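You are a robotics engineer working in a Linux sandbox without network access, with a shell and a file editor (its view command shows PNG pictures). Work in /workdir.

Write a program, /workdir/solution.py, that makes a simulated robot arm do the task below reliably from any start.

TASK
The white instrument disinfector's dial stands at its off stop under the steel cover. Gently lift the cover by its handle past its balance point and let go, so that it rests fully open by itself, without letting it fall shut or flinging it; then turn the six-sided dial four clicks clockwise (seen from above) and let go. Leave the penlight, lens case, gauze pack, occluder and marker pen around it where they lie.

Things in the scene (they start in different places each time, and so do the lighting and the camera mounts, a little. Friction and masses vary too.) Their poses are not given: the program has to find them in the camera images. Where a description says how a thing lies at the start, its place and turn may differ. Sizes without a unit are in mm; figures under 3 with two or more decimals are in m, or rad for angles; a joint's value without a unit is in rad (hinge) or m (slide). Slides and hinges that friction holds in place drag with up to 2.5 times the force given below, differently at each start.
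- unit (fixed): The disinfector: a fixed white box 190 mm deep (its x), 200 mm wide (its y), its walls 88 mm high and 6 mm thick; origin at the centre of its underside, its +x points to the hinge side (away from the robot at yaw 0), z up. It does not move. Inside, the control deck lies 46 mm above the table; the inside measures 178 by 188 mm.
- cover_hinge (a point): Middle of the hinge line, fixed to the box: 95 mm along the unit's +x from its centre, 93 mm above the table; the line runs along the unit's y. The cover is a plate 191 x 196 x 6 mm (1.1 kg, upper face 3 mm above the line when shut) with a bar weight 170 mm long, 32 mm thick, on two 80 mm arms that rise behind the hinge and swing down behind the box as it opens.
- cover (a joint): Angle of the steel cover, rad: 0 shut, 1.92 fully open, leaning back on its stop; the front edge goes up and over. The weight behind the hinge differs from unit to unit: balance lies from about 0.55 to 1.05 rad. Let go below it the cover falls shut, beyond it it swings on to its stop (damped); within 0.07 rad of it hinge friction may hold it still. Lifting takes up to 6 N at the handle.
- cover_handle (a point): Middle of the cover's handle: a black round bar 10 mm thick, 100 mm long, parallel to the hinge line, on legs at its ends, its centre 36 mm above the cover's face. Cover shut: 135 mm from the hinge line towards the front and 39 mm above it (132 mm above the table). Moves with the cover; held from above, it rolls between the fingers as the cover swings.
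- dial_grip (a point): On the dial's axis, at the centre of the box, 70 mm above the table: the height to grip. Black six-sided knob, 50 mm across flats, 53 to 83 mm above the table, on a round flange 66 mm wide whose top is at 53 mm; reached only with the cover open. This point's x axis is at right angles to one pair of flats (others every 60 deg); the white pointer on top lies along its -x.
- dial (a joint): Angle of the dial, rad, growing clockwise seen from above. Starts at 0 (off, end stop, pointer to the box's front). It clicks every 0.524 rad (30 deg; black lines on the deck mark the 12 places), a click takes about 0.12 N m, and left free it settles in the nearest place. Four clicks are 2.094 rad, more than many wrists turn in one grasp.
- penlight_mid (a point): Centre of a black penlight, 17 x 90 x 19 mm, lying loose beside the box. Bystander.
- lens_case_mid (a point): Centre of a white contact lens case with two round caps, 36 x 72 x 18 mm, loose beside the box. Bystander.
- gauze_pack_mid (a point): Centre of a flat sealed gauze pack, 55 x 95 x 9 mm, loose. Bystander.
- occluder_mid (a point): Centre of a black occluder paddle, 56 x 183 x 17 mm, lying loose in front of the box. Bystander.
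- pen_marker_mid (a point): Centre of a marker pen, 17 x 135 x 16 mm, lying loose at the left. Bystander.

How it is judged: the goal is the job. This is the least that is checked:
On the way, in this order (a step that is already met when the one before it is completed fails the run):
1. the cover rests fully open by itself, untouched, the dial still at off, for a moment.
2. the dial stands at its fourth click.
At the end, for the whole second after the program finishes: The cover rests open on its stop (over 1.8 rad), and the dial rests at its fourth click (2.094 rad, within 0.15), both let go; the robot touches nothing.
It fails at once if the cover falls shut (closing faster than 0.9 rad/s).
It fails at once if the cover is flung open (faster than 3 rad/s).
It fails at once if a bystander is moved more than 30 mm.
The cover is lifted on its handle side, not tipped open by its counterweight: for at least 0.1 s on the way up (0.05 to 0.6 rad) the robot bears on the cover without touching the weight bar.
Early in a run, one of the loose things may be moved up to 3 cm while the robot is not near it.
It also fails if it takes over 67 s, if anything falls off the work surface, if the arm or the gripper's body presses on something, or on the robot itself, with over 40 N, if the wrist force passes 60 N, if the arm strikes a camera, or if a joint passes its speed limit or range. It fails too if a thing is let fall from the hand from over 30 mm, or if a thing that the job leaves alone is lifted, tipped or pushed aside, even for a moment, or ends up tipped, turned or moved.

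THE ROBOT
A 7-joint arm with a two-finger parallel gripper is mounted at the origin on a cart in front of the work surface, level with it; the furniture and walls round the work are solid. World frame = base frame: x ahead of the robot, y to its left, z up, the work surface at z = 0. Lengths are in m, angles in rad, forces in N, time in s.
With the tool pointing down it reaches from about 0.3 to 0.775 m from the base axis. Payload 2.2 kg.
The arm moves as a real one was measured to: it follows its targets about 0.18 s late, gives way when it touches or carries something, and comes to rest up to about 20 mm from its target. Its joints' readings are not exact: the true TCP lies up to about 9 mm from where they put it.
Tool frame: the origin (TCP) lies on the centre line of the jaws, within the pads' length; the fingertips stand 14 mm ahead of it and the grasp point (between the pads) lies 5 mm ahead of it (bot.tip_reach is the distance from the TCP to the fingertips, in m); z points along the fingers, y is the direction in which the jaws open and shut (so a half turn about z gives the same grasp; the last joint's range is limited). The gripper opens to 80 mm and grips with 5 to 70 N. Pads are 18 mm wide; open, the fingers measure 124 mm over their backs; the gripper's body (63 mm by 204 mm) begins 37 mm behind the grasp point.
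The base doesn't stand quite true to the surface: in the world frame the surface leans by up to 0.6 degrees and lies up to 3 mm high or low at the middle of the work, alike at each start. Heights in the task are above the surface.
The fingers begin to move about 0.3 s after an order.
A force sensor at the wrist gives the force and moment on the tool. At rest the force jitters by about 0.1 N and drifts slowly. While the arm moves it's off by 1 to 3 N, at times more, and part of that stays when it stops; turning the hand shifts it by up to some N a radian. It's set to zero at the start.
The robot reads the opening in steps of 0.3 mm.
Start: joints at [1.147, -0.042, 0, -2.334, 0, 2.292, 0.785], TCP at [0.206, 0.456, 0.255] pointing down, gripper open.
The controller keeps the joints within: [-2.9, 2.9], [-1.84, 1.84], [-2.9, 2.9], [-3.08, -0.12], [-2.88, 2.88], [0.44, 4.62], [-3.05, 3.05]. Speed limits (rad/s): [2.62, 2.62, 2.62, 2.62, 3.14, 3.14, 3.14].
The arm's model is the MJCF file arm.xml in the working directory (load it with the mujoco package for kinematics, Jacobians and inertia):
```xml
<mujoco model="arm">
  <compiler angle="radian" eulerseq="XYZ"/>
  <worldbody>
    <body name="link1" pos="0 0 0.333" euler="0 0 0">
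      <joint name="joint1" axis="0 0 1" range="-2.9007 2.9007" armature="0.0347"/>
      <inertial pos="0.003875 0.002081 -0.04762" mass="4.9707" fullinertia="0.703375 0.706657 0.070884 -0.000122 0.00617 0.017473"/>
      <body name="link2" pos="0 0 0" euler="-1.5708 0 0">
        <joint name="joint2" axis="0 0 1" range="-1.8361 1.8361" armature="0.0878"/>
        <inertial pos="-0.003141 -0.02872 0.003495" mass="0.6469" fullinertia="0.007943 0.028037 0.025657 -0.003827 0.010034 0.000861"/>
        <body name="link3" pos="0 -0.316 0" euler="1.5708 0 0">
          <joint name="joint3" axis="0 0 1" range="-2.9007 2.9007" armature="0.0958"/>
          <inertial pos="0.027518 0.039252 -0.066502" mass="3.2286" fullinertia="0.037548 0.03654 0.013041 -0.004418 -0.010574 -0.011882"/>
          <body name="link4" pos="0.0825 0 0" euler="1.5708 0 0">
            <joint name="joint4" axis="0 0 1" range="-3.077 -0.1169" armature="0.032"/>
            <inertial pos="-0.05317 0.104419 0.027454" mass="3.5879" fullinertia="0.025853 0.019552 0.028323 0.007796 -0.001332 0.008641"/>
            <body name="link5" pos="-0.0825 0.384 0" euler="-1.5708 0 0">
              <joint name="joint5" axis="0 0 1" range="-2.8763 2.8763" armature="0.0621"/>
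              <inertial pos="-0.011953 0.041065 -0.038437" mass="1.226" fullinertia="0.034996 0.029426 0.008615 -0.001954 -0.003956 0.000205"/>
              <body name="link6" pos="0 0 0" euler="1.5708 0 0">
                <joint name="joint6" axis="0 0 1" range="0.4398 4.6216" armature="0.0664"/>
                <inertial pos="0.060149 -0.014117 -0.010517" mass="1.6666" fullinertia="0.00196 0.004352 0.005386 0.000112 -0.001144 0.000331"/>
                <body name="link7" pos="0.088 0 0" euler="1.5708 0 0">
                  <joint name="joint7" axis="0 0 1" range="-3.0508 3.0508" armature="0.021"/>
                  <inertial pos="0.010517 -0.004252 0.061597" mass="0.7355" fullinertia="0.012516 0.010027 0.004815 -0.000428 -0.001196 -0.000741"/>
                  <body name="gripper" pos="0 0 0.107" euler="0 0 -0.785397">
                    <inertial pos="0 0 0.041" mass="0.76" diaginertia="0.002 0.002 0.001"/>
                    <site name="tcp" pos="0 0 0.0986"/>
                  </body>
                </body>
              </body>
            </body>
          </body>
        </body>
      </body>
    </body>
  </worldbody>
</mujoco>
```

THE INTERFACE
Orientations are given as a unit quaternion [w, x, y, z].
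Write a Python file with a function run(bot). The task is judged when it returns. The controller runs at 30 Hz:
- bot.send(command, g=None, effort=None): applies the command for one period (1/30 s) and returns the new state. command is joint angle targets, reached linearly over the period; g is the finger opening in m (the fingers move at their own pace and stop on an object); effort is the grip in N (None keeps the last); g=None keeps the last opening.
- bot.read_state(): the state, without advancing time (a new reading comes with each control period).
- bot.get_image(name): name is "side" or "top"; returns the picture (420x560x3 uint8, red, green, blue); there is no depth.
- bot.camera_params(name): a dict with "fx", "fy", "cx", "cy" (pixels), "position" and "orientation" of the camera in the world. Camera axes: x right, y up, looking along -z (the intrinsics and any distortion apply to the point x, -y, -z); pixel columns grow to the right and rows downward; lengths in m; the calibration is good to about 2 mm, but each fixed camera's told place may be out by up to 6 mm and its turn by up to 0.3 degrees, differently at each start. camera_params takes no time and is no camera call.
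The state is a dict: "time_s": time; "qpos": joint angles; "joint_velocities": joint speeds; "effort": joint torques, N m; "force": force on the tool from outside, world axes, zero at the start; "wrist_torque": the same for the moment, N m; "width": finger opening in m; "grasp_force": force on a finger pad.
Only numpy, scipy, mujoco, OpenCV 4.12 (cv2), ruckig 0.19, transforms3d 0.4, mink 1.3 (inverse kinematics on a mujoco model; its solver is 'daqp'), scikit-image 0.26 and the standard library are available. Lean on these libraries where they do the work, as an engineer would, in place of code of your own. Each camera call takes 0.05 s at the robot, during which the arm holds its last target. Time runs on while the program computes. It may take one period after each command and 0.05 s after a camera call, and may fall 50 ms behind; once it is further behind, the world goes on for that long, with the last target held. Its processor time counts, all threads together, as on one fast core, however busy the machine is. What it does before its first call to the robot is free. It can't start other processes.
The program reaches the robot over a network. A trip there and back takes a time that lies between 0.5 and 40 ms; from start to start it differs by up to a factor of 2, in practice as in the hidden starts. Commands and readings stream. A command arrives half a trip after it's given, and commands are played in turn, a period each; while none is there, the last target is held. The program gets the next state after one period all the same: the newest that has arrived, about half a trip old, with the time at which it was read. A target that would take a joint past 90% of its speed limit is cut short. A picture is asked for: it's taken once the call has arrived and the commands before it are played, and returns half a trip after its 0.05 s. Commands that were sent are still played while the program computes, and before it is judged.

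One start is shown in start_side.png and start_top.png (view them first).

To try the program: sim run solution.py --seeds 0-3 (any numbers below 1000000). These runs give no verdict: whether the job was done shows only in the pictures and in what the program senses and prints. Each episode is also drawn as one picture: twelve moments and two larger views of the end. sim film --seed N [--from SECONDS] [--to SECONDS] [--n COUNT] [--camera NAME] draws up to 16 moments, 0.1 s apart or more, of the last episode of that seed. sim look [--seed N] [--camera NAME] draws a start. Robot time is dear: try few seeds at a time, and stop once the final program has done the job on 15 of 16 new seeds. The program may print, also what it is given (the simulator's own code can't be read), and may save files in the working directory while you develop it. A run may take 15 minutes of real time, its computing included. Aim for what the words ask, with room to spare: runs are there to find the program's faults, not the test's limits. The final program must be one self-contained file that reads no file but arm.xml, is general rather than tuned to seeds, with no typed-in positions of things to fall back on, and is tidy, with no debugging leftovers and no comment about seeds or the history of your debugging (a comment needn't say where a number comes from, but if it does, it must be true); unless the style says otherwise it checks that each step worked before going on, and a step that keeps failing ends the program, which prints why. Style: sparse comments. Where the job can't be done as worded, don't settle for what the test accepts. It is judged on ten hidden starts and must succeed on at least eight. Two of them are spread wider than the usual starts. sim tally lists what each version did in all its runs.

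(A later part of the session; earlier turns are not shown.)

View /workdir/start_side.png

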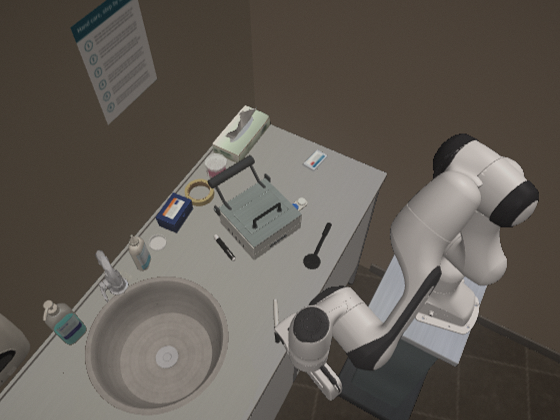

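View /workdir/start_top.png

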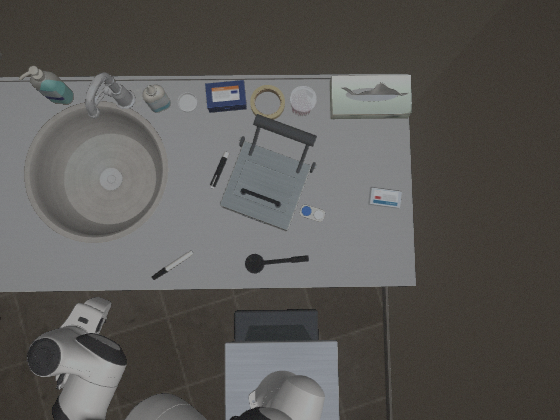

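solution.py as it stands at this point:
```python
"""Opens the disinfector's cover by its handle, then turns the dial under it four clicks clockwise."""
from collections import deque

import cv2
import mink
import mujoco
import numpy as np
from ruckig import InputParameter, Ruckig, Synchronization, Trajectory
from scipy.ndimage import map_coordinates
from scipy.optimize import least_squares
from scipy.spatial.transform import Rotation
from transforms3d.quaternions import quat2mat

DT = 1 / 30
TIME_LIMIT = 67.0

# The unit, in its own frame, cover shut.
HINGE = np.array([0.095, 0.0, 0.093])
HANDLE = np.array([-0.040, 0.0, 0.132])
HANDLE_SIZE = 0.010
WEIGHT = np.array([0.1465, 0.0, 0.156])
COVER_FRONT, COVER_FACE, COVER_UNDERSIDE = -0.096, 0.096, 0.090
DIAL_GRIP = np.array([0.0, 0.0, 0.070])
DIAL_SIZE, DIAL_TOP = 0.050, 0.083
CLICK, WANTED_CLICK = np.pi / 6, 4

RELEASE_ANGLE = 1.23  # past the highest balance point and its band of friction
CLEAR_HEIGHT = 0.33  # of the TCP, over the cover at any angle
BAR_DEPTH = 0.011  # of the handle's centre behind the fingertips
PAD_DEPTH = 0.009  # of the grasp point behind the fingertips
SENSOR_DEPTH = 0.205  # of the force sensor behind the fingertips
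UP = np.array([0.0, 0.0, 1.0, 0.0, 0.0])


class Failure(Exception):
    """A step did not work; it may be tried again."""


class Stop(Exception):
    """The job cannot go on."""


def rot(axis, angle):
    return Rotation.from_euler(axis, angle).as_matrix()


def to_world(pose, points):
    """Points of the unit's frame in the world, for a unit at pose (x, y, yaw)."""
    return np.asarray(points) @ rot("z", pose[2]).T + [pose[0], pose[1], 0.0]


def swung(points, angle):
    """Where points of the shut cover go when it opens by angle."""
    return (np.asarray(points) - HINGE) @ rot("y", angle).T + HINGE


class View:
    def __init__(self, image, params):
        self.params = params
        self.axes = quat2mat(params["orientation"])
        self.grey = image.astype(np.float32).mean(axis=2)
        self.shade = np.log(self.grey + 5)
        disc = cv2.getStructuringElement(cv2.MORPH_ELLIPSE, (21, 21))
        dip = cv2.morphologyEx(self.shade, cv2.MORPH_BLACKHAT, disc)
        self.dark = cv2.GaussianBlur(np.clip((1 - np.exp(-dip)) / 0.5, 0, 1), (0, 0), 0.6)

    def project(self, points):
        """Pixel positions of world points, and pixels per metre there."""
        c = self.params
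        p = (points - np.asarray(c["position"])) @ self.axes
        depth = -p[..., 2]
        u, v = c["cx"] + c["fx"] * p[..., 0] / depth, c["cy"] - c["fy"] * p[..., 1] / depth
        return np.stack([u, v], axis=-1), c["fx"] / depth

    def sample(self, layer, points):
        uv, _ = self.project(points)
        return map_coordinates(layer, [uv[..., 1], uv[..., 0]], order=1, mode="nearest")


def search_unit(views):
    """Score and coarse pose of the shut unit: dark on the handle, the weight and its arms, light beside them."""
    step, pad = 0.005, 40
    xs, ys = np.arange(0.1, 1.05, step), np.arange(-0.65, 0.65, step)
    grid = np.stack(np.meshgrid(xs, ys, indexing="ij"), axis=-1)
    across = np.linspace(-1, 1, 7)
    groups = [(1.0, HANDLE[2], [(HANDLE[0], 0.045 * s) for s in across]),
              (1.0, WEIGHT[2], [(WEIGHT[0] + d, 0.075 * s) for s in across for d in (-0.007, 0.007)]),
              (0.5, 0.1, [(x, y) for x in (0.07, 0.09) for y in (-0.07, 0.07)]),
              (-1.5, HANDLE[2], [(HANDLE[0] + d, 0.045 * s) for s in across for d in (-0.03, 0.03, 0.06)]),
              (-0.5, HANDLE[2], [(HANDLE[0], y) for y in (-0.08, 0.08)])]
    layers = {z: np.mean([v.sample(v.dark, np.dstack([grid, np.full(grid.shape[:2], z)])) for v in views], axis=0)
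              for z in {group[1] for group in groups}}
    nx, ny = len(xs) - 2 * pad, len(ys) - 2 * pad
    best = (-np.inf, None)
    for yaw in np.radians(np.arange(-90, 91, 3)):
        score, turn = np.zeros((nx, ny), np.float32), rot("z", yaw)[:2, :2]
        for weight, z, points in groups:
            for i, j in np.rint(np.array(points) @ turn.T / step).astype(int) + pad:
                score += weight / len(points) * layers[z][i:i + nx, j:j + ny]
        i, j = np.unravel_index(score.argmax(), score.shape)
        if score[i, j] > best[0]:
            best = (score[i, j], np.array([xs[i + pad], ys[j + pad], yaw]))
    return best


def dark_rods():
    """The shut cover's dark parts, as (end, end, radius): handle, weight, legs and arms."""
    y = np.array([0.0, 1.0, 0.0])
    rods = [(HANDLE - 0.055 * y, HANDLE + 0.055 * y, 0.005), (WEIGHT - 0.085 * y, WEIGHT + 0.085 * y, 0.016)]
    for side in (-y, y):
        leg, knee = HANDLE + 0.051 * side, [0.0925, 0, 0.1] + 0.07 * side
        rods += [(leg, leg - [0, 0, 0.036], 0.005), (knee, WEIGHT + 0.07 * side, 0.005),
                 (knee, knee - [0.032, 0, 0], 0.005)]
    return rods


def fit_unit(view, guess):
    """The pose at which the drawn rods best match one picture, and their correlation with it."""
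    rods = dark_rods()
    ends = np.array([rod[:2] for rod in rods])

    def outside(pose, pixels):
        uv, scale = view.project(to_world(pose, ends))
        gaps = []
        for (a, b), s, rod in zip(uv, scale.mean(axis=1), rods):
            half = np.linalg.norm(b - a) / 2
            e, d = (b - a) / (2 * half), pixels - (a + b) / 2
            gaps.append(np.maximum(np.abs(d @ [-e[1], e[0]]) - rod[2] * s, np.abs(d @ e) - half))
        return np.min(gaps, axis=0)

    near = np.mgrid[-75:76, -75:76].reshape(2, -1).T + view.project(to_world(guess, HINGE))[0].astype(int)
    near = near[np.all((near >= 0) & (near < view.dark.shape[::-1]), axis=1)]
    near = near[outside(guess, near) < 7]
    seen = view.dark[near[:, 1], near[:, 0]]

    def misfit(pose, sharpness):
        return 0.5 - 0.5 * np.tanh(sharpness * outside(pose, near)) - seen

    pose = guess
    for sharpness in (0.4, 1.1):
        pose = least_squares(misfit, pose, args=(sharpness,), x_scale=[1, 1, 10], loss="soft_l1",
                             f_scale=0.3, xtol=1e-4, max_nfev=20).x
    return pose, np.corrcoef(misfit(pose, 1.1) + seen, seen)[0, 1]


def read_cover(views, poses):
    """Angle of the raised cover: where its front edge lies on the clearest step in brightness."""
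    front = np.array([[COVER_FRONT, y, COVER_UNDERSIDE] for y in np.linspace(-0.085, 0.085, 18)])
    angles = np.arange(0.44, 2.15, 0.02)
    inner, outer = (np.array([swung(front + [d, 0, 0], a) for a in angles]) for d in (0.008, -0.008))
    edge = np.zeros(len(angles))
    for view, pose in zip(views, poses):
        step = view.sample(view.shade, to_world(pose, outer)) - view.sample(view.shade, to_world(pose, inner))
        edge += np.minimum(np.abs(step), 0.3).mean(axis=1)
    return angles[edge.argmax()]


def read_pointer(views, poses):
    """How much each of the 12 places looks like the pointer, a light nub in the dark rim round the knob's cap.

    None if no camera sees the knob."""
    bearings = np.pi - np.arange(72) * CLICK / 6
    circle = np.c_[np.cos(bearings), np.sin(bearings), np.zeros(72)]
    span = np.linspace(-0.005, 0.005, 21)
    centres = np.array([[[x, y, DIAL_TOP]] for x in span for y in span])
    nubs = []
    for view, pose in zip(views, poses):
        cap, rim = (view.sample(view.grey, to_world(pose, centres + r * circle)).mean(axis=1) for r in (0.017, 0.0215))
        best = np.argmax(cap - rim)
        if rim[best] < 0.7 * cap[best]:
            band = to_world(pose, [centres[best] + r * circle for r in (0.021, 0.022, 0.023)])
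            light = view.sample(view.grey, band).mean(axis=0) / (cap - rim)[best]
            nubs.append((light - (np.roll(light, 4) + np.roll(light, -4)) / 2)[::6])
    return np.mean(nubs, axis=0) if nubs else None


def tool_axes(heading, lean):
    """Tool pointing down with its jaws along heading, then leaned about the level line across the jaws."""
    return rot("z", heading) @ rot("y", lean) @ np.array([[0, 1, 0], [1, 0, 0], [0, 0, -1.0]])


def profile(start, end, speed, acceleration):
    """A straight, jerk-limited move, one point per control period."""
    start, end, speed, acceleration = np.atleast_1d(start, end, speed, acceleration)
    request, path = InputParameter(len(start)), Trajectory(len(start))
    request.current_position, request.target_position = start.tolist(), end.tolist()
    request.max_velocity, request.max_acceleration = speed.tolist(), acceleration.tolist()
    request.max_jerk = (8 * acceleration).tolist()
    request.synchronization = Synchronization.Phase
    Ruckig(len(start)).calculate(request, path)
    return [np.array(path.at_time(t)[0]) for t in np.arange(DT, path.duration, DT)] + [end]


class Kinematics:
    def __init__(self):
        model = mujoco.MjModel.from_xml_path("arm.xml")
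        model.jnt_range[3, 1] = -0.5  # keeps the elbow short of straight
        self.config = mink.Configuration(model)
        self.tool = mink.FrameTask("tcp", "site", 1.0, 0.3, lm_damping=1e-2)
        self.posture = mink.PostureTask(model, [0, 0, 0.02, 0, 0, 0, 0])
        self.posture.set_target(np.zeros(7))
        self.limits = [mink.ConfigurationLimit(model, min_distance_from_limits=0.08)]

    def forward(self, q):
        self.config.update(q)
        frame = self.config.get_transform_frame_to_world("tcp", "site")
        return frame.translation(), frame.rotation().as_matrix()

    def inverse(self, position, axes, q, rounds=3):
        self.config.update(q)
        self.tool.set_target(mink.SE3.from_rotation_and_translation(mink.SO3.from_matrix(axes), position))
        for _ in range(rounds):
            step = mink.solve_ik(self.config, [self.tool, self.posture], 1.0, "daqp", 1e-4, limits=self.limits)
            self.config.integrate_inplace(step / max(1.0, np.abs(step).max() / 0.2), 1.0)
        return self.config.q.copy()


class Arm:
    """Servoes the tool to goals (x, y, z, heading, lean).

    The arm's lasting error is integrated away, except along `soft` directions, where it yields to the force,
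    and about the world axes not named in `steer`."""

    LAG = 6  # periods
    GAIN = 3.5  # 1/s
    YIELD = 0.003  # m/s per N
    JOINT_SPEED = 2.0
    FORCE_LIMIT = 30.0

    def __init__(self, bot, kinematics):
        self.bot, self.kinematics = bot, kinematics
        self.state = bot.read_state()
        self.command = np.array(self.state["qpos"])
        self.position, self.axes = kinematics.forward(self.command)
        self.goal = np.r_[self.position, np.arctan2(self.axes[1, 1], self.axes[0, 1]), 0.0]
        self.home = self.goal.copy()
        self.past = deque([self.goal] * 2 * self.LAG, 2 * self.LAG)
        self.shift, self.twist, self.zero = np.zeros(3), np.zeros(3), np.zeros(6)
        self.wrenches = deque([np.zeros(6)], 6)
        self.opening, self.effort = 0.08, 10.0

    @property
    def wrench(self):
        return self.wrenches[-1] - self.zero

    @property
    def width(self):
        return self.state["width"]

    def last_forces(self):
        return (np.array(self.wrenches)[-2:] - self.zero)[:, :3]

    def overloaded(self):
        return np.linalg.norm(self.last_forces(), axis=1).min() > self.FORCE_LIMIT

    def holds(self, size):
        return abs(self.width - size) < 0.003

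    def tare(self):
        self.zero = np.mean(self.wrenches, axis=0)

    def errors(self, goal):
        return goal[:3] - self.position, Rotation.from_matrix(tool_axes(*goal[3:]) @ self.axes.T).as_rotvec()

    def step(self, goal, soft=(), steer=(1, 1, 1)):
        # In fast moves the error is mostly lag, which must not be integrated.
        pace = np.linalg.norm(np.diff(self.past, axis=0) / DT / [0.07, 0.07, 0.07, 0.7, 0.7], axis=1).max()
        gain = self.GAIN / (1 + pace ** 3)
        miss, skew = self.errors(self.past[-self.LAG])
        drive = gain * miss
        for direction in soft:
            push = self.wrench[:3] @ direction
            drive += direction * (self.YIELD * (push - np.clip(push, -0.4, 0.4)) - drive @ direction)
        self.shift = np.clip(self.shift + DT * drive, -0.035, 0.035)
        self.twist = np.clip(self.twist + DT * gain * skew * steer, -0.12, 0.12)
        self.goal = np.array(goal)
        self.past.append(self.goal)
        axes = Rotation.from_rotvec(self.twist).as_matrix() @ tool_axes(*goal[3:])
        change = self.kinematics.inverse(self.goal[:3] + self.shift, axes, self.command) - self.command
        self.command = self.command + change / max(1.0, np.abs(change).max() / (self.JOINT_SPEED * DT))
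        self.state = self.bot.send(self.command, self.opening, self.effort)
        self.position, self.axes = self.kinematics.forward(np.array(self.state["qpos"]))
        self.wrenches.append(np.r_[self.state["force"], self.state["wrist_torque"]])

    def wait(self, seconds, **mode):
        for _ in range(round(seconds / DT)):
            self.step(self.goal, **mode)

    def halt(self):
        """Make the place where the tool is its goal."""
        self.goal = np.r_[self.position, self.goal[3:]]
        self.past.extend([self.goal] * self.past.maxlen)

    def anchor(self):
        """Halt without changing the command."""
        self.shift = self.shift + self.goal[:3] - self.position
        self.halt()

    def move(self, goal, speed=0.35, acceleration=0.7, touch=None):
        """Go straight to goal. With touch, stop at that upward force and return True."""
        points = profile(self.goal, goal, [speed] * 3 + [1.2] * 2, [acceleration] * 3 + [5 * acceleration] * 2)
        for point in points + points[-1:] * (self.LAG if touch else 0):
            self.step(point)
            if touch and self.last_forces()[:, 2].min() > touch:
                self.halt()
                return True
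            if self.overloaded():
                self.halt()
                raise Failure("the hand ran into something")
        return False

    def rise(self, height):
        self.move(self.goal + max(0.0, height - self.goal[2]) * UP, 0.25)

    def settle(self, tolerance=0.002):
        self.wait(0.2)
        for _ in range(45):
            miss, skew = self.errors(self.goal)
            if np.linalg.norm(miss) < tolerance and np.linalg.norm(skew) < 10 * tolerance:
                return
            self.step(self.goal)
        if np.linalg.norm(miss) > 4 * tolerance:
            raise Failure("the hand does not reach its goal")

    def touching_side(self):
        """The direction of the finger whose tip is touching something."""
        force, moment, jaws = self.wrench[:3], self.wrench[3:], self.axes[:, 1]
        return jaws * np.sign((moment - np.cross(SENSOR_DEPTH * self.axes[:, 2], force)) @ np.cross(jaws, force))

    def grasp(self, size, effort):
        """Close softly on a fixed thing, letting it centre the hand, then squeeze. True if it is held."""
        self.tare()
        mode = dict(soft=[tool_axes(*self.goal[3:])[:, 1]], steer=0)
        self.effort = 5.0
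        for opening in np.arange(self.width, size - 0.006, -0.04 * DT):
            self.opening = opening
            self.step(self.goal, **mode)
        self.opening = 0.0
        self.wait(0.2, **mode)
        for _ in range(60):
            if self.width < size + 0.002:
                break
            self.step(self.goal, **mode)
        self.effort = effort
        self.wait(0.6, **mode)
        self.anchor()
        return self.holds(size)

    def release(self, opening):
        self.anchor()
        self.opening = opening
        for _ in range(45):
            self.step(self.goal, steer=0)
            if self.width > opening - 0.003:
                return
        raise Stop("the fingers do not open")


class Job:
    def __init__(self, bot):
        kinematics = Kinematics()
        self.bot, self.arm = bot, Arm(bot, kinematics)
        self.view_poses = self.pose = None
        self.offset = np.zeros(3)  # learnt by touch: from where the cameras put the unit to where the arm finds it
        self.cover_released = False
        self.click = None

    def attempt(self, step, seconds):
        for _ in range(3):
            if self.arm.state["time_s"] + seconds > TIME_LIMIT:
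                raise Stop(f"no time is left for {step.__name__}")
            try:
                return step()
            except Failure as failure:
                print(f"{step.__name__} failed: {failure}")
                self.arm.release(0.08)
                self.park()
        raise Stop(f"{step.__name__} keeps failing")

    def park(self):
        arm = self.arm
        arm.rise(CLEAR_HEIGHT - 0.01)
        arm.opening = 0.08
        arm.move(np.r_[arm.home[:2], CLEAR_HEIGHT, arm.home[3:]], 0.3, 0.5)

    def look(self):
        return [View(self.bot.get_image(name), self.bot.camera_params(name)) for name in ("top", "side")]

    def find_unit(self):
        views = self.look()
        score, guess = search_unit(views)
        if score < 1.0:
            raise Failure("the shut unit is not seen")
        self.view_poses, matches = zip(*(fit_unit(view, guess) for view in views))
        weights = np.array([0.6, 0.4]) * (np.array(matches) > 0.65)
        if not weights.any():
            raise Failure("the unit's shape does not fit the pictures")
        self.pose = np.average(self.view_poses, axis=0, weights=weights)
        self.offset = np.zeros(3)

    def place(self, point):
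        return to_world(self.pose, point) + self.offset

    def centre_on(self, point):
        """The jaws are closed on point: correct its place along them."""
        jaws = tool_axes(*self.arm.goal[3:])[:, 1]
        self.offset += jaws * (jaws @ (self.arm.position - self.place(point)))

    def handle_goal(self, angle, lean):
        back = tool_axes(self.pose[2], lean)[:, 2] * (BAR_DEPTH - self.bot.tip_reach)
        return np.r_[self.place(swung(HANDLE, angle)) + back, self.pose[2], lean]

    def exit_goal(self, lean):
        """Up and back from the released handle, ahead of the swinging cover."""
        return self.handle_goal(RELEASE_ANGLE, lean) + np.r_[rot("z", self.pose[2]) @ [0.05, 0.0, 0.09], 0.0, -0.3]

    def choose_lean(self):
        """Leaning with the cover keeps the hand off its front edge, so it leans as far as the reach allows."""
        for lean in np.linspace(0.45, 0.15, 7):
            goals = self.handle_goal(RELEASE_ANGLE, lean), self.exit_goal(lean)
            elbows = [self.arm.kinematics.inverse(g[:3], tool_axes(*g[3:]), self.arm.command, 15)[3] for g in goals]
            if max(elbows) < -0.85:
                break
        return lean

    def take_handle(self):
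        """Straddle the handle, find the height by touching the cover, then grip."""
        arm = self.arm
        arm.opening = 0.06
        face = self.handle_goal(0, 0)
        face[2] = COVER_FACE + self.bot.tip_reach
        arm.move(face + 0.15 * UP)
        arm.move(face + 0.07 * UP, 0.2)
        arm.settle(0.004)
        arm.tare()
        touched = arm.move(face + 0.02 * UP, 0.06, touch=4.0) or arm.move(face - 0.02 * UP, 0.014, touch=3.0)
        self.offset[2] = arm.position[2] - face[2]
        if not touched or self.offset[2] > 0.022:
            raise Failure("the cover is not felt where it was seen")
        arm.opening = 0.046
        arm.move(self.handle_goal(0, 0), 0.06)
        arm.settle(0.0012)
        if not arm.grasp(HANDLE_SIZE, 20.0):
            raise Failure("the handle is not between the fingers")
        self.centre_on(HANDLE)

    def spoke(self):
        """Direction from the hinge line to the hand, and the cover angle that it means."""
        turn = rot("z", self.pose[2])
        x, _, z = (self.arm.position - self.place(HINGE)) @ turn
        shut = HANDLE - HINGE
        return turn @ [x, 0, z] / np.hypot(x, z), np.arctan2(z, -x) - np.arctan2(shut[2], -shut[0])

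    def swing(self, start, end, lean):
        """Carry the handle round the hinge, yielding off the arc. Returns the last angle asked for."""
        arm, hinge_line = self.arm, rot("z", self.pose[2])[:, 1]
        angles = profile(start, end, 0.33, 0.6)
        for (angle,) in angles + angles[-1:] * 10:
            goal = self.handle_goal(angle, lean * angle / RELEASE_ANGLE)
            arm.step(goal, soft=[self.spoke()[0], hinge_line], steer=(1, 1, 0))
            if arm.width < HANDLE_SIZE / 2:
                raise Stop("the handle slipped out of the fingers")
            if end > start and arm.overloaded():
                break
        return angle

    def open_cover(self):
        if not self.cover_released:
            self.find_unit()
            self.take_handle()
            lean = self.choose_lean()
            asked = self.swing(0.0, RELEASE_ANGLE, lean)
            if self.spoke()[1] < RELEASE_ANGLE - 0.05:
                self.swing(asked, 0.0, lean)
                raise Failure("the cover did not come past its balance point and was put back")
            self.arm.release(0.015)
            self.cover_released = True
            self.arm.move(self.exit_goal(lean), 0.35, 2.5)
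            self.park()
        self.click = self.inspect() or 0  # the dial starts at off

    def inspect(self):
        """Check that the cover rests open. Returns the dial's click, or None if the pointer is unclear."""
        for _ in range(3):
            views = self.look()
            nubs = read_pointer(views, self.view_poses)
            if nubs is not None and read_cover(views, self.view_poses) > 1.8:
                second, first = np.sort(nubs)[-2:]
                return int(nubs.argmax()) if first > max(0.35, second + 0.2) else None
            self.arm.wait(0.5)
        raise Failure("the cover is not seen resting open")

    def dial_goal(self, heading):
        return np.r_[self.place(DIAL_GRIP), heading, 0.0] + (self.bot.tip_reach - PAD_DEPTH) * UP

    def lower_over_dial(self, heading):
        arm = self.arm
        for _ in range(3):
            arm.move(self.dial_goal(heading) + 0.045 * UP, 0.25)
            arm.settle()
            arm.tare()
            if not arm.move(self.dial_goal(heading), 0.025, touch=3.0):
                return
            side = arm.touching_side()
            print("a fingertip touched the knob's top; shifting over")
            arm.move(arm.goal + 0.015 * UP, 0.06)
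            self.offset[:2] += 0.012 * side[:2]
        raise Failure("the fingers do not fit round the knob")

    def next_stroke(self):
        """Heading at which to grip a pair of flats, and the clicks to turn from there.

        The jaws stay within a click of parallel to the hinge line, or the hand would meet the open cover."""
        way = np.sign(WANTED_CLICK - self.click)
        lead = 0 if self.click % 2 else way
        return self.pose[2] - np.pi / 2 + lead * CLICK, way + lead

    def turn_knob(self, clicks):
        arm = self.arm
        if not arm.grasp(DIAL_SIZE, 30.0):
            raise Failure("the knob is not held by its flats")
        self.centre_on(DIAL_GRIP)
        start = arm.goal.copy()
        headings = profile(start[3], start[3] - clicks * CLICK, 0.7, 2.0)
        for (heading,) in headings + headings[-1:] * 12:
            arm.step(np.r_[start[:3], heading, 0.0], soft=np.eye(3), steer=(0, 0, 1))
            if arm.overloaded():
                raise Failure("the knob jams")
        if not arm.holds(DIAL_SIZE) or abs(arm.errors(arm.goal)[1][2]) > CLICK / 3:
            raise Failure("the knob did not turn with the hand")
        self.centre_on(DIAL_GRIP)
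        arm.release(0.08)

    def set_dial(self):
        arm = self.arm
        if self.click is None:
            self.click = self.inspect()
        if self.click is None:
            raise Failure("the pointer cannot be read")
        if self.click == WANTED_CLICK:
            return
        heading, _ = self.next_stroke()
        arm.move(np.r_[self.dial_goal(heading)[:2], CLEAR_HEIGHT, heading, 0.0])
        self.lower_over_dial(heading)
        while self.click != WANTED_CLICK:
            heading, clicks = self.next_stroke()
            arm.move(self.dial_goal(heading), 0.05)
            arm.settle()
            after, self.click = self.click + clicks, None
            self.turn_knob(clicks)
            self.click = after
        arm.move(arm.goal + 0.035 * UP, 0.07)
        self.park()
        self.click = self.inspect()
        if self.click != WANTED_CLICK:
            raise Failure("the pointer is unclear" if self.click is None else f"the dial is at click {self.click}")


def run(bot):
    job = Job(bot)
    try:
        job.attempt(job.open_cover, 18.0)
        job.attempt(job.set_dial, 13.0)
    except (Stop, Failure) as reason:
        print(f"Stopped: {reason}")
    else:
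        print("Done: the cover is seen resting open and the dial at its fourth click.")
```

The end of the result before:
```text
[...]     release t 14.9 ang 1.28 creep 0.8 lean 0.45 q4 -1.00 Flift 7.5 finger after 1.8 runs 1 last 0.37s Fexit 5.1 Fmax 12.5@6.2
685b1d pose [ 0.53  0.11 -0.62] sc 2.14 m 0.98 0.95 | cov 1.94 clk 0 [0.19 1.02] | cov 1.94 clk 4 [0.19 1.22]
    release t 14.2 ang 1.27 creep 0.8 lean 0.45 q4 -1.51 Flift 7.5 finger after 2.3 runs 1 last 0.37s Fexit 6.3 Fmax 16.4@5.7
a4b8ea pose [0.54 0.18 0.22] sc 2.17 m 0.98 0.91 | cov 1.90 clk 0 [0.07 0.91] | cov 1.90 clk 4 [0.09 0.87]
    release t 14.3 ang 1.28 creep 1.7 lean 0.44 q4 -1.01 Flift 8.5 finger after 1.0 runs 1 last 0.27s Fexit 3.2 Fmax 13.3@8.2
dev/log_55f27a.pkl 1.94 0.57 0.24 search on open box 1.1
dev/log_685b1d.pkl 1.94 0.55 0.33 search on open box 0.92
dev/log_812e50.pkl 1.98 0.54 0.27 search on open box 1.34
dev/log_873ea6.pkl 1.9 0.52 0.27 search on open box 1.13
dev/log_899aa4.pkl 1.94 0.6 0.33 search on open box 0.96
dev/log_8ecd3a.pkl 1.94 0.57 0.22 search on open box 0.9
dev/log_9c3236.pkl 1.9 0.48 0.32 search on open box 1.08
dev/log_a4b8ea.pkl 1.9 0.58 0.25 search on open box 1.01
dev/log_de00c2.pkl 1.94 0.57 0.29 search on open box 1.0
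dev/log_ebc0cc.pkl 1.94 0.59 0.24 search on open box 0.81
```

```bash
cd /workdir; cat > dev/m2.py <<'E'
import glob,pickle
from solution import *
rng=np.random.default_rng(0);res=[]
for f in sorted(glob.glob('dev/log_*.pkl')):
    L,I=pickle.load(open(f,'rb'));V=[View(*i[1:]) for i in I[:2]];g=search_unit(V)[1];P=[fit_unit(v,g)[0] for v in V]
    for k in range(8):
        a=k*np.pi/4;d=np.r_[P[0][:2]-P[1][:2]+.025*np.array([np.cos(a),np.sin(a)]),0]
        c=dict(I[1][2]);c['position']=c['position']+d;W=[V[0],View(I[1][1],c)];sc,g=search_unit(W);F=[fit_unit(v,g) for v in W]
        res.append((sc,np.abs(F[0][0]-P[0])[:2].max(),np.abs(F[1][0]-P[1]-d)[:2].max(),F[0][1],F[1][1]))
res=np.array(res);print(res.min(0).round(4),res.max(0).round(4),(res[:,1:3].max(1)>.002).sum(),len(res))
E
PYTHONPATH=. python dev/m2.py
```

```text
Traceback (most recent call last):
  File "/workdir/dev/m2.py", line 2, in <module>
    from solution import *
  File "/workdir/solution.py", line 4, in <module>
    import cv2
ModuleNotFoundError: No module named 'cv2'
```

```bash
cd /workdir; PYTHONPATH=.:$PYTHONPATH python dev/m2.py
```

```text
[1.3107 0.     0.     0.7902 0.5031] [2.0398e+00 6.0000e-04 3.5800e-02 9.9080e-01 9.5170e-01] 3 80
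```

```bash
cd /workdir; python - <<'E'
s=open('solution.py').read()
def r(a,b):
    global s
    assert s.count(a)==1,a
    s=s.replace(a,b)
r('def search_unit(views):','def search_unit(view):')
r('''    layers = {z: np.mean([v.sample(v.dark, np.dstack([grid, np.full(grid.shape[:2], z)])) for v in views], axis=0)
              for z in {group[1] for group in groups}}
''','''    layers = {z: view.sample(view.dark, np.dstack([grid, np.full(grid.shape[:2], z)])) for _, z, _ in groups}
''')
a=s.index('        views = self.look()\n        score, guess');b=s.index('        self.offset = np.zeros(3)\n\n    def place')
s=s[:a]+'''        poses, matches = [], []
        for view in self.look():
            score, guess = search_unit(view)
            pose, match = fit_unit(view, guess)
            poses.append(pose)
            matches.append(match if score > 1.4 else 0.0)
        if max(matches) < 0.7:
            raise Failure("the shut unit is not seen")
        if np.any(np.abs(poses[0] - poses[1]) > [0.04, 0.04, 0.1]):
            poses = [poses[np.argmax(matches)]] * 2
        self.view_poses, self.pose = poses, np.average(poses, axis=0, weights=[0.6, 0.4])
'''+s[b:]
open('solution.py','w').write(s)
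E
cat > dev/m2.py <<'E'
import glob,pickle,time
from solution import *
for f in sorted(glob.glob('dev/log_*.pkl')):
    L,I=pickle.load(open(f,'rb'));t=time.process_time();V=[View(*i[1:]) for i in I[:2]];G=[search_unit(v) for v in V];F=[fit_unit(v,g[1]) for v,g in zip(V,G)]
    print([round(float(g[0]),2) for g in G],F[0][0].round(3),(F[0][0]-F[1][0]).round(3),[round(float(x[1]),2) for x in F],round(time.process_time()-t,2))
E
PYTHONPATH=.:$PYTHONPATH python dev/m2.py; python -m pyflakes solution.py 2>&1 | head; sed -n '/^class Job/,$p' solution.py; sim run solution.py --seeds 1000-1003
```

```text
[2.27, 2.17] [ 0.596 -0.031  0.494] [-0.004  0.003  0.003] [0.96, 0.76] 0.31
[2.23, 2.23] [ 0.53   0.114 -0.617] [ 0.005 -0.004  0.005] [0.98, 0.95] 0.33
[2.21, 2.22] [ 0.612  0.083 -0.22 ] [ 0.001 -0.008  0.005] [0.89, 0.8] 0.32
[2.3, 2.25] [ 0.615  0.124 -0.066] [0.016 0.003 0.004] [0.91, 0.77] 0.3
[2.28, 2.27] [0.475 0.118 0.657] [-0.001  0.009  0.003] [0.98, 0.92] 0.3
[2.27, 2.25] [0.581 0.033 0.109] [ 0.012 -0.01  -0.009] [0.97, 0.84] 0.31
[2.35, 2.13] [ 0.545 -0.044 -0.798] [-0.019 -0.002  0.003] [0.98, 0.9] 0.32
[2.29, 2.3] [0.544 0.18  0.217] [0.006 0.003 0.007] [0.98, 0.91] 0.3
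[2.32, 2.28] [0.616 0.065 0.055] [ 0.01  -0.011  0.   ] [0.91, 0.8] 0.28
[2.3, 2.06] [ 0.478 -0.121 -0.764] [-0.003 -0.011 -0.005] [0.98, 0.93] 0.3
class Job:
    def __init__(self, bot):
        kinematics = Kinematics()
        self.bot, self.arm = bot, Arm(bot, kinematics)
        self.view_poses = self.pose = None
        self.offset = np.zeros(3)  # learnt by touch: from where the cameras put the unit to where the arm finds it
        self.cover_released = False
        self.click = None

    def attempt(self, step, seconds):
        for _ in range(3):
            if self.arm.state["time_s"] + seconds > TIME_LIMIT:
                raise Stop(f"no time is left for {step.__name__}")
            try:
                return step()
            except Failure as failure:
                print(f"{step.__name__} failed: {failure}")
                self.arm.release(0.08)
                self.park()
        raise Stop(f"{step.__name__} keeps failing")

    def park(self):
        arm = self.arm
        arm.rise(CLEAR_HEIGHT - 0.01)
        arm.opening = 0.08
        arm.move(np.r_[arm.home[:2], CLEAR_HEIGHT, arm.home[3:]], 0.3, 0.5)

    def look(self):
        return [View(self.bot.get_image(name), self.bot.camera_params(name)) for name in ("top", "side")]

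    def find_unit(self):
        poses, matches = [], []
        for view in self.look():
            score, guess = search_unit(view)
            pose, match = fit_unit(view, guess)
            poses.append(pose)
            matches.append(match if score > 1.4 else 0.0)
        if max(matches) < 0.7:
            raise Failure("the shut unit is not seen")
        if np.any(np.abs(poses[0] - poses[1]) > [0.04, 0.04, 0.1]):
            poses = [poses[np.argmax(matches)]] * 2
        self.view_poses, self.pose = poses, np.average(poses, axis=0, weights=[0.6, 0.4])
        self.offset = np.zeros(3)

    def place(self, point):
        return to_world(self.pose, point) + self.offset

    def centre_on(self, point):
        """The jaws are closed on point: correct its place along them."""
        jaws = tool_axes(*self.arm.goal[3:])[:, 1]
        self.offset += jaws * (jaws @ (self.arm.position - self.place(point)))

    def handle_goal(self, angle, lean):
        back = tool_axes(self.pose[2], lean)[:, 2] * (BAR_DEPTH - self.bot.tip_reach)
        return np.r_[self.place(swung(HANDLE, angle)) + back, self.pose[2], lean]

    def exit_goal(self, lean):
        """Up and back from the released handle, ahead of the swinging cover."""
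        return self.handle_goal(RELEASE_ANGLE, lean) + np.r_[rot("z", self.pose[2]) @ [0.05, 0.0, 0.09], 0.0, -0.3]

    def choose_lean(self):
        """Leaning with the cover keeps the hand off its front edge, so it leans as far as the reach allows."""
        for lean in np.linspace(0.45, 0.15, 7):
            goals = self.handle_goal(RELEASE_ANGLE, lean), self.exit_goal(lean)
            elbows = [self.arm.kinematics.inverse(g[:3], tool_axes(*g[3:]), self.arm.command, 15)[3] for g in goals]
            if max(elbows) < -0.85:
                break
        return lean

    def take_handle(self):
        """Straddle the handle, find the height by touching the cover, then grip."""
        arm = self.arm
        arm.opening = 0.06
        face = self.handle_goal(0, 0)
        face[2] = COVER_FACE + self.bot.tip_reach
        arm.move(face + 0.15 * UP)
        arm.move(face + 0.07 * UP, 0.2)
        arm.settle(0.004)
        arm.tare()
        touched = arm.move(face + 0.02 * UP, 0.06, touch=4.0) or arm.move(face - 0.02 * UP, 0.014, touch=3.0)
        self.offset[2] = arm.position[2] - face[2]
        if not touched or self.offset[2] > 0.022:
            raise Failure("the cover is not felt where it was seen")
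        arm.opening = 0.046
        arm.move(self.handle_goal(0, 0), 0.06)
        arm.settle(0.0012)
        if not arm.grasp(HANDLE_SIZE, 20.0):
            raise Failure("the handle is not between the fingers")
        self.centre_on(HANDLE)

    def spoke(self):
        """Direction from the hinge line to the hand, and the cover angle that it means."""
        turn = rot("z", self.pose[2])
        x, _, z = (self.arm.position - self.place(HINGE)) @ turn
        shut = HANDLE - HINGE
        return turn @ [x, 0, z] / np.hypot(x, z), np.arctan2(z, -x) - np.arctan2(shut[2], -shut[0])

    def swing(self, start, end, lean):
        """Carry the handle round the hinge, yielding off the arc. Returns the last angle asked for."""
        arm, hinge_line = self.arm, rot("z", self.pose[2])[:, 1]
        angles = profile(start, end, 0.33, 0.6)
        for (angle,) in angles + angles[-1:] * 10:
            goal = self.handle_goal(angle, lean * angle / RELEASE_ANGLE)
            arm.step(goal, soft=[self.spoke()[0], hinge_line], steer=(1, 1, 0))
            if arm.width < HANDLE_SIZE / 2:
                raise Stop("the handle slipped out of the fingers")
            if end > start and arm.overloaded():
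                break
        return angle

    def open_cover(self):
        if not self.cover_released:
            self.find_unit()
            self.take_handle()
            lean = self.choose_lean()
            asked = self.swing(0.0, RELEASE_ANGLE, lean)
            if self.spoke()[1] < RELEASE_ANGLE - 0.05:
                self.swing(asked, 0.0, lean)
                raise Failure("the cover did not come past its balance point and was put back")
            self.arm.release(0.015)
            self.cover_released = True
            self.arm.move(self.exit_goal(lean), 0.35, 2.5)
            self.park()
        self.click = self.inspect() or 0  # the dial starts at off

    def inspect(self):
        """Check that the cover rests open. Returns the dial's click, or None if the pointer is unclear."""
        for _ in range(3):
            views = self.look()
            nubs = read_pointer(views, self.view_poses)
            if nubs is not None and read_cover(views, self.view_poses) > 1.8:
                second, first = np.sort(nubs)[-2:]
                return int(nubs.argmax()) if first > max(0.35, second + 0.2) else None
            self.arm.wait(0.5)
        raise Failure("the cover is not seen resting open")

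    def dial_goal(self, heading):
        return np.r_[self.place(DIAL_GRIP), heading, 0.0] + (self.bot.tip_reach - PAD_DEPTH) * UP

    def lower_over_dial(self, heading):
        arm = self.arm
        for _ in range(3):
            arm.move(self.dial_goal(heading) + 0.045 * UP, 0.25)
            arm.settle()
            arm.tare()
            if not arm.move(self.dial_goal(heading), 0.025, touch=3.0):
                return
            side = arm.touching_side()
            print("a fingertip touched the knob's top; shifting over")
            arm.move(arm.goal + 0.015 * UP, 0.06)
            self.offset[:2] += 0.012 * side[:2]
        raise Failure("the fingers do not fit round the knob")

    def next_stroke(self):
        """Heading at which to grip a pair of flats, and the clicks to turn from there.

        The jaws stay within a click of parallel to the hinge line, or the hand would meet the open cover."""
        way = np.sign(WANTED_CLICK - self.click)
        lead = 0 if self.click % 2 else way
        return self.pose[2] - np.pi / 2 + lead * CLICK, way + lead

    def turn_knob(self, clicks):
        arm = self.arm
        if not arm.grasp(DIAL_SIZE, 30.0):
            raise Failure("the knob is not held by its flats")
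        self.centre_on(DIAL_GRIP)
        start = arm.goal.copy()
        headings = profile(start[3], start[3] - clicks * CLICK, 0.7, 2.0)
        for (heading,) in headings + headings[-1:] * 12:
            arm.step(np.r_[start[:3], heading, 0.0], soft=np.eye(3), steer=(0, 0, 1))
            if arm.overloaded():
                raise Failure("the knob jams")
        if not arm.holds(DIAL_SIZE) or abs(arm.errors(arm.goal)[1][2]) > CLICK / 3:
            raise Failure("the knob did not turn with the hand")
        self.centre_on(DIAL_GRIP)
        arm.release(0.08)

    def set_dial(self):
        arm = self.arm
        if self.click is None:
            self.click = self.inspect()
        if self.click is None:
            raise Failure("the pointer cannot be read")
        if self.click == WANTED_CLICK:
            return
        heading, _ = self.next_stroke()
        arm.move(np.r_[self.dial_goal(heading)[:2], CLEAR_HEIGHT, heading, 0.0])
        self.lower_over_dial(heading)
        while self.click != WANTED_CLICK:
            heading, clicks = self.next_stroke()
            arm.move(self.dial_goal(heading), 0.05)
            arm.settle()
            after, self.click = self.click + clicks, None
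            self.turn_knob(clicks)
            self.click = after
        arm.move(arm.goal + 0.035 * UP, 0.07)
        self.park()
        self.click = self.inspect()
        if self.click != WANTED_CLICK:
            raise Failure("the pointer is unclear" if self.click is None else f"the dial is at click {self.click}")


def run(bot):
    job = Job(bot)
    try:
        job.attempt(job.open_cover, 18.0)
        job.attempt(job.set_dial, 13.0)
    except (Stop, Failure) as reason:
        print(f"Stopped: {reason}")
    else:
        print("Done: the cover is seen resting open and the dial at its fourth click.")
seed 1000: ran (39.91 s, 0.16 s of it while the program computed)
  peaks (forces smoothed over 0.04 s; joint_speed as a share of its limit): {'wrist_N': 13.42, 'joint_speed': 0.41}
  printed:
    Done: the cover is seen resting open and the dial at its fourth click.
seed 1001: ran (40.72 s, 0.17 s of it while the program computed)
  peaks (forces smoothed over 0.04 s; joint_speed as a share of its limit): {'wrist_N': 15.19, 'joint_speed': 0.51}
  printed:
    Done: the cover is seen resting open and the dial at its fourth click.
seed 1002: ran (42.09 s, 0.18 s of it while the program computed)
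  peaks (forces smoothed over 0.04 s; joint_speed as a share of its limit): {'wrist_N': 16.14, 'joint_speed': 0.4}
  printed:
    Done: the cover is seen resting open and the dial at its fourth click.
seed 1003: ran (41.43 s, 0.14 s of it while the program computed)
  peaks (forces smoothed over 0.04 s; joint_speed as a share of its limit): {'wrist_N': 14.55, 'joint_speed': 0.5}
  printed:
    Done: the cover is seen resting open and the dial at its fourth click.
seed 1000 drawn, picture: /workdir/pics/film_20_1000.png
seed 1001 drawn, picture: /workdir/pics/film_20_1001.png
seed 1002 drawn, picture: /workdir/pics/film_20_1002.png
seed 1003 drawn, picture: /workdir/pics/film_20_1003.png
4 run
```

```bash
cd /workdir; sim run solution.py --seeds 1004-1009 | grep -v printed; sim run solution.py --seeds 1010-1015 | grep -v printed; sim tally
python - <<'E'
import cv2,glob,numpy as np
o=[]
for s in range(1000,1016):
    f=sorted(glob.glob(f'pics/film_*_{s}.png'))[-1];im=cv2.imread(f)[675:,:600][75:320,185:445]
    im=cv2.resize(im,None,fx=1.9,fy=1.9,interpolation=cv2.INTER_CUBIC);cv2.putText(im,str(s),(5,20),0,.7,(0,255,255),2);o.append(im)
cv2.imwrite('dev/o.png',np.vstack([np.hstack(o[i:i+4]) for i in range(0,16,4)]))
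E
```

View /workdir/dev/o.png

```text
seed 1004: ran (42.68 s, 0.17 s of it while the program computed)
  peaks (forces smoothed over 0.04 s; joint_speed as a share of its limit): {'wrist_N': 15.24, 'joint_speed': 0.52}
    Done: the cover is seen resting open and the dial at its fourth click.
seed 1005: ran (40.03 s, 0.17 s of it while the program computed)
  peaks (forces smoothed over 0.04 s; joint_speed as a share of its limit): {'wrist_N': 12.39, 'joint_speed': 0.48}
    Done: the cover is seen resting open and the dial at its fourth click.
seed 1006: ran (41.23 s, 0.14 s of it while the program computed)
  peaks (forces smoothed over 0.04 s; joint_speed as a share of its limit): {'wrist_N': 13.83, 'joint_speed': 0.47}
    Done: the cover is seen resting open and the dial at its fourth click.
seed 1007: ran (41.45 s, 0.13 s of it while the program computed)
  peaks (forces smoothed over 0.04 s; joint_speed as a share of its limit): {'wrist_N': 13.98, 'joint_speed': 0.42}
    Done: the cover is seen resting open and the dial at its fourth click.
seed 1008: ran (40.28 s, 0.17 s of it while the program computed)
  peaks (forces smoothed over 0.04 s; joint_speed as a share of its limit): {'wrist_N': 11.8, 'joint_speed': 0.57}
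    Done: the cover is seen resting open and the dial at its fourth click.
seed 1009: ran (42.65 s, 0.17 s of it while the program computed)
  peaks (forces smoothed over 0.04 s; joint_speed as a share of its limit): {'wrist_N': 15.02, 'joint_speed': 0.51}
    Done: the cover is seen resting open and the dial at its fourth click.
seed 1004 drawn, picture: /workdir/pics/film_26_1004.png
seed 1005 drawn, picture: /workdir/pics/film_26_1005.png
seed 1006 drawn, picture: /workdir/pics/film_26_1006.png
seed 1007 drawn, picture: /workdir/pics/film_26_1007.png
seed 1008 drawn, picture: /workdir/pics/film_26_1008.png
seed 1009 drawn, picture: /workdir/pics/film_26_1009.png
6 run
seed 1010: ran (43.03 s, 0.14 s of it while the program computed)
  peaks (forces smoothed over 0.04 s; joint_speed as a share of its limit): {'wrist_N': 12.43, 'joint_speed': 0.49}
    Done: the cover is seen resting open and the dial at its fourth click.
seed 1011: ran (40.85 s, 0.17 s of it while the program computed)
  peaks (forces smoothed over 0.04 s; joint_speed as a share of its limit): {'wrist_N': 14.74, 'joint_speed': 0.39}
    Done: the cover is seen resting open and the dial at its fourth click.
seed 1012: ran (40.28 s, 0.15 s of it while the program computed)
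  peaks (forces smoothed over 0.04 s; joint_speed as a share of its limit): {'wrist_N': 14.78, 'joint_speed': 0.47}
    Done: the cover is seen resting open and the dial at its fourth click.
seed 1013: ran (42.41 s, 0.16 s of it while the program computed)
  peaks (forces smoothed over 0.04 s; joint_speed as a share of its limit): {'wrist_N': 13.89, 'joint_speed': 0.4}
    Done: the cover is seen resting open and the dial at its fourth click.
seed 1014: ran (40.91 s, 0.16 s of it while the program computed)
  peaks (forces smoothed over 0.04 s; joint_speed as a share of its limit): {'wrist_N': 14.61, 'joint_speed': 0.47}
    Done: the cover is seen resting open and the dial at its fourth click.
seed 1015: ran (39.86 s, 0.17 s of it while the program computed)
  peaks (forces smoothed over 0.04 s; joint_speed as a share of its limit): {'wrist_N': 12.12, 'joint_speed': 0.46}
    Done: the cover is seen resting open and the dial at its fourth click.
seed 1010 drawn, picture: /workdir/pics/film_32_1010.png
seed 1011 drawn, picture: /workdir/pics/film_32_1011.png
seed 1012 drawn, picture: /workdir/pics/film_32_1012.png
seed 1013 drawn, picture: /workdir/pics/film_32_1013.png
seed 1014 drawn, picture: /workdir/pics/film_32_1014.png
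seed 1015 drawn, picture: /workdir/pics/film_32_1015.png
6 run
version 1, dev/grab.py: 4 runs, on seeds 0-3; peak wrist force 0 N, highest fall 0 mm, largest shift of a thing to be left alone 0 mm
version 2, dev/sysid.py: 1 runs, on seeds 0; peak wrist force 14 N, highest fall 0 mm, largest shift of a thing to be left alone 0 mm
version 3, dev/t.py: 1 runs, on seeds 0; peak wrist force 8 N, highest fall 0 mm, largest shift of a thing to be left alone 0 mm
version 4, dev/t.py: 3 runs, on seeds 1-2,7; peak wrist force 14 N, highest fall 0 mm, largest shift of a thing to be left alone 0 mm
version 5, dev/t.py: 1 runs, on seeds 13; peak wrist force 13 N, highest fall 0 mm, largest shift of a thing to be left alone 0 mm
version 6, dev/t.py: 1 runs, on seeds 11; peak wrist force 13 N, highest fall 0 mm, largest shift of a thing to be left alone 0 mm
version 7, dev/t.py: 1 runs, on seeds 13; peak wrist force 16 N, highest fall 0 mm, largest shift of a thing to be left alone 0 mm
version 8, dev/t.py: 1 runs, on seeds 9; peak wrist force 16 N, highest fall 0 mm, largest shift of a thing to be left alone 0 mm
version 9, dev/t.py: 3 runs, on seeds 14-15,28; peak wrist force 13 N, highest fall 0 mm, largest shift of a thing to be left alone 0 mm
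version 10, solution.py as it stands: 16 runs, on seeds 1000-1015; peak wrist force 16 N, highest fall 0 mm, largest shift of a thing to be left alone 0 mm
```

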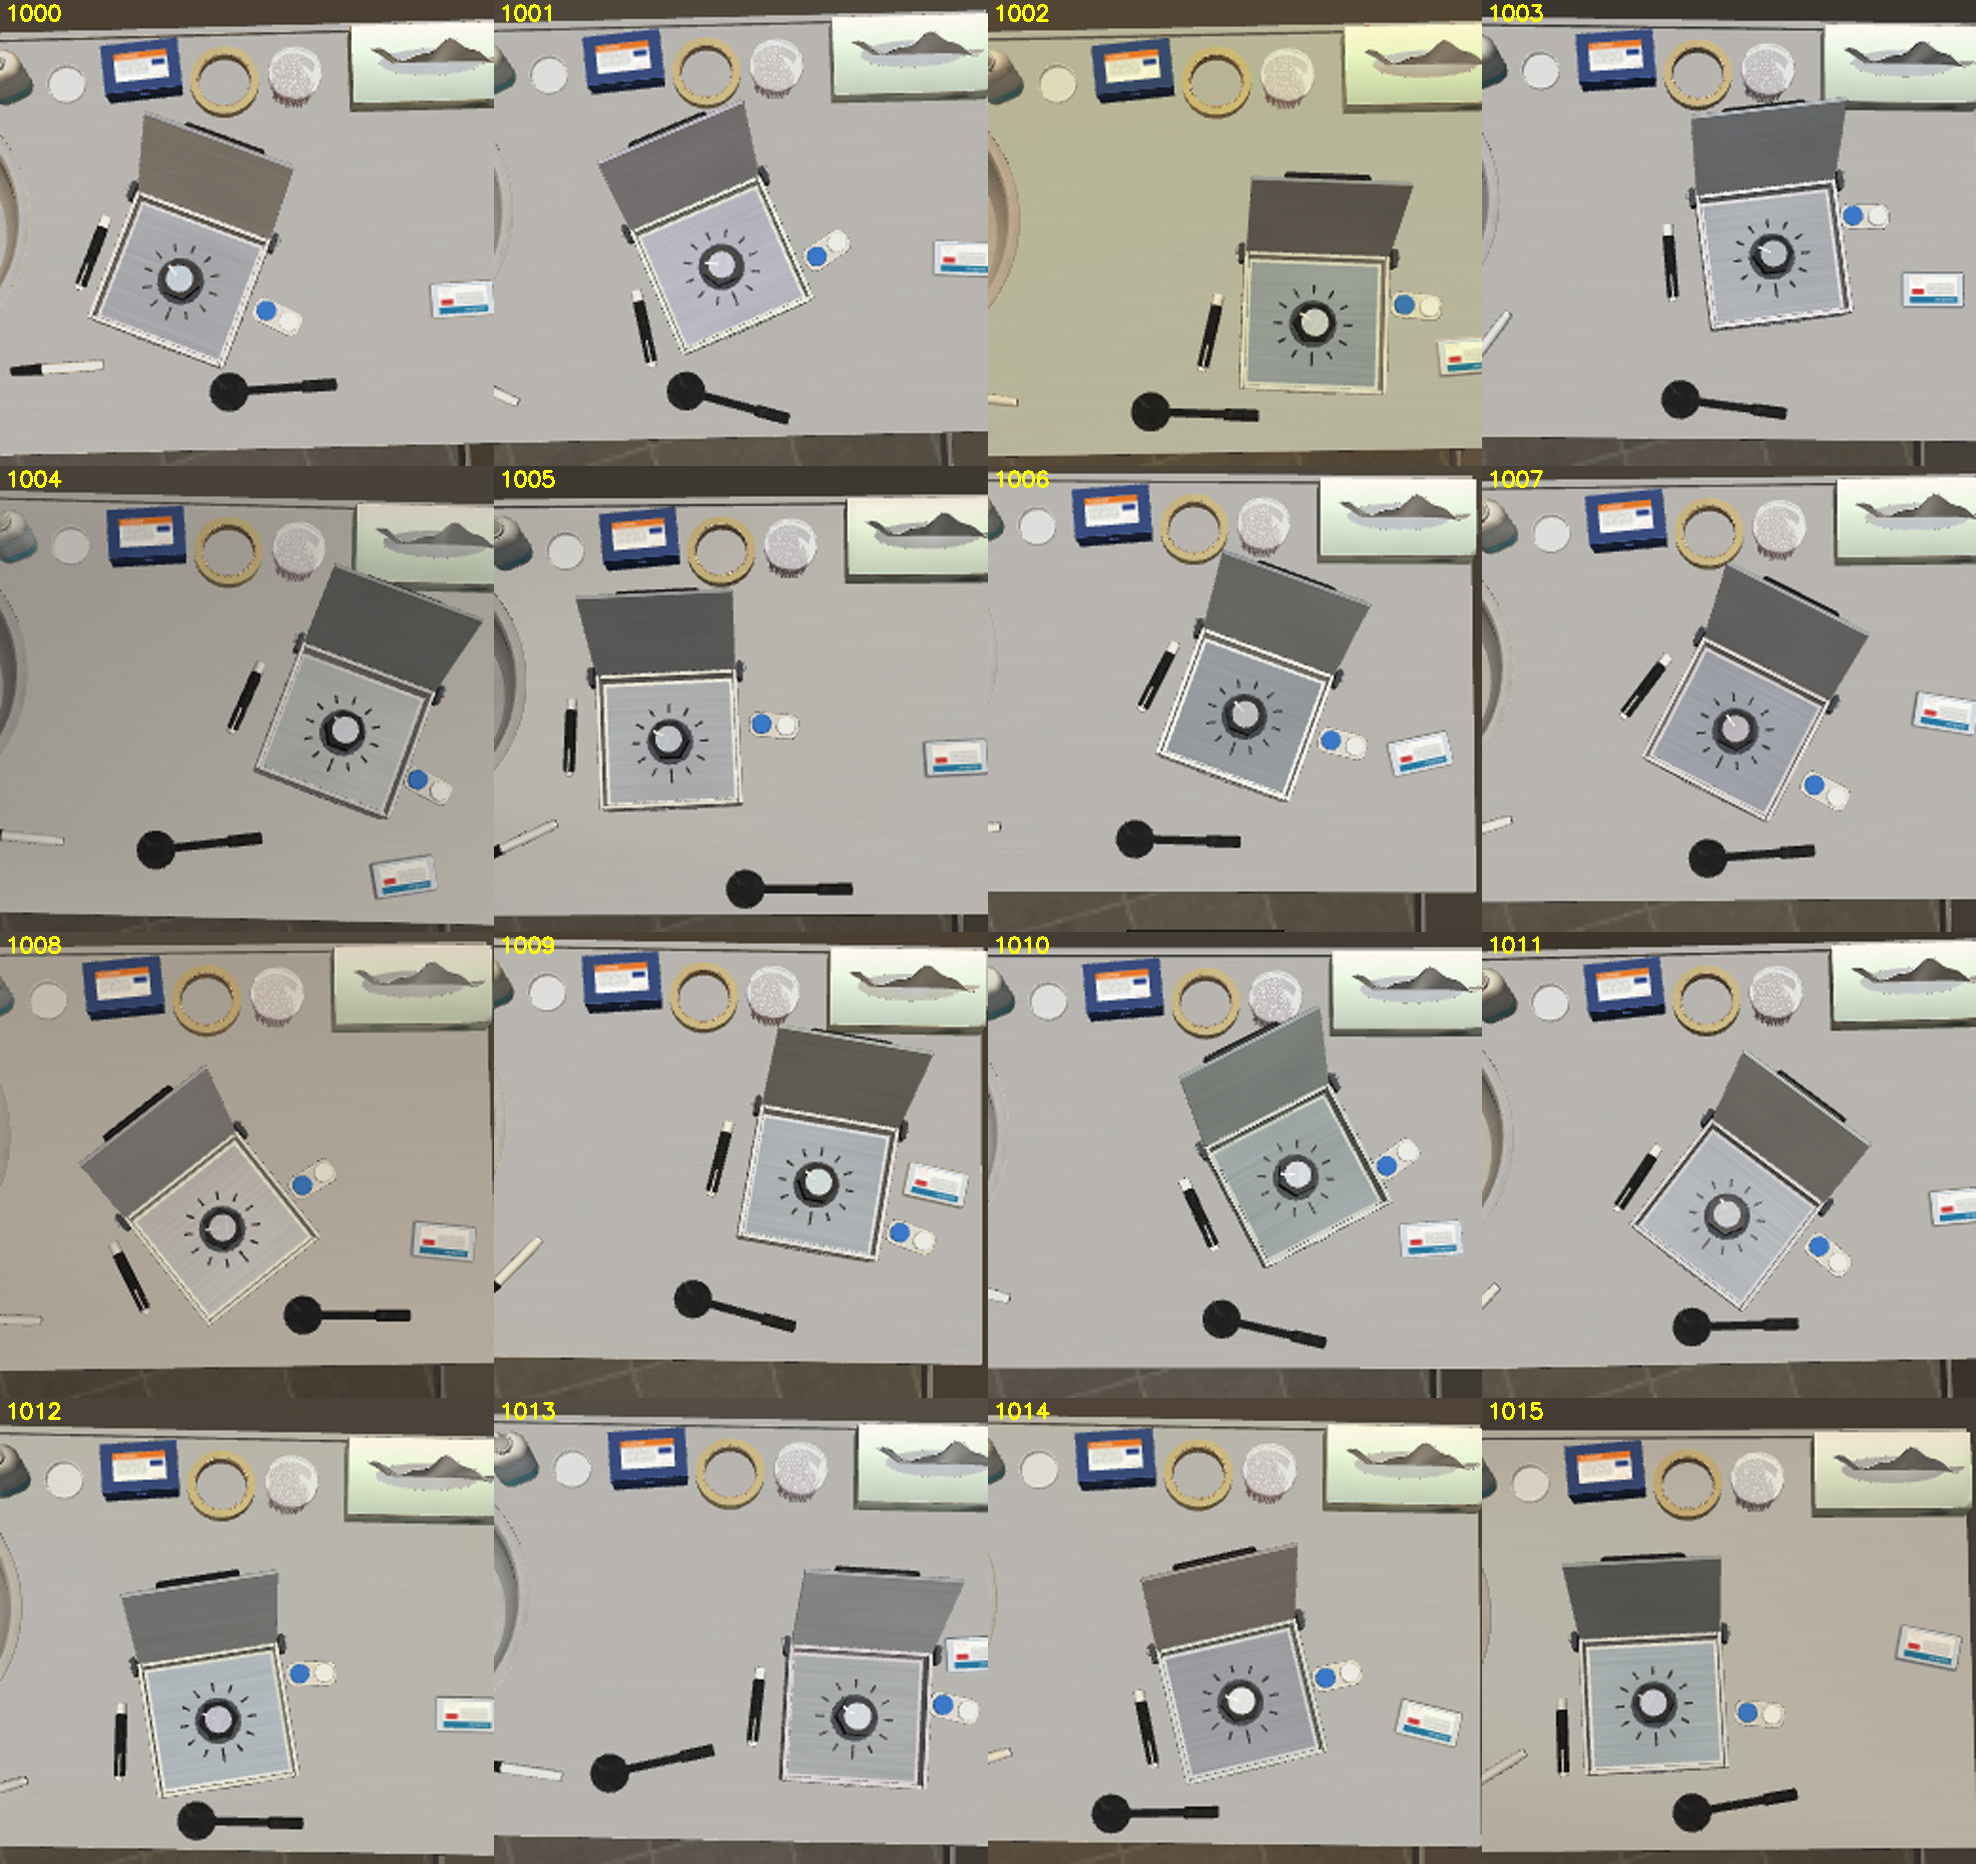

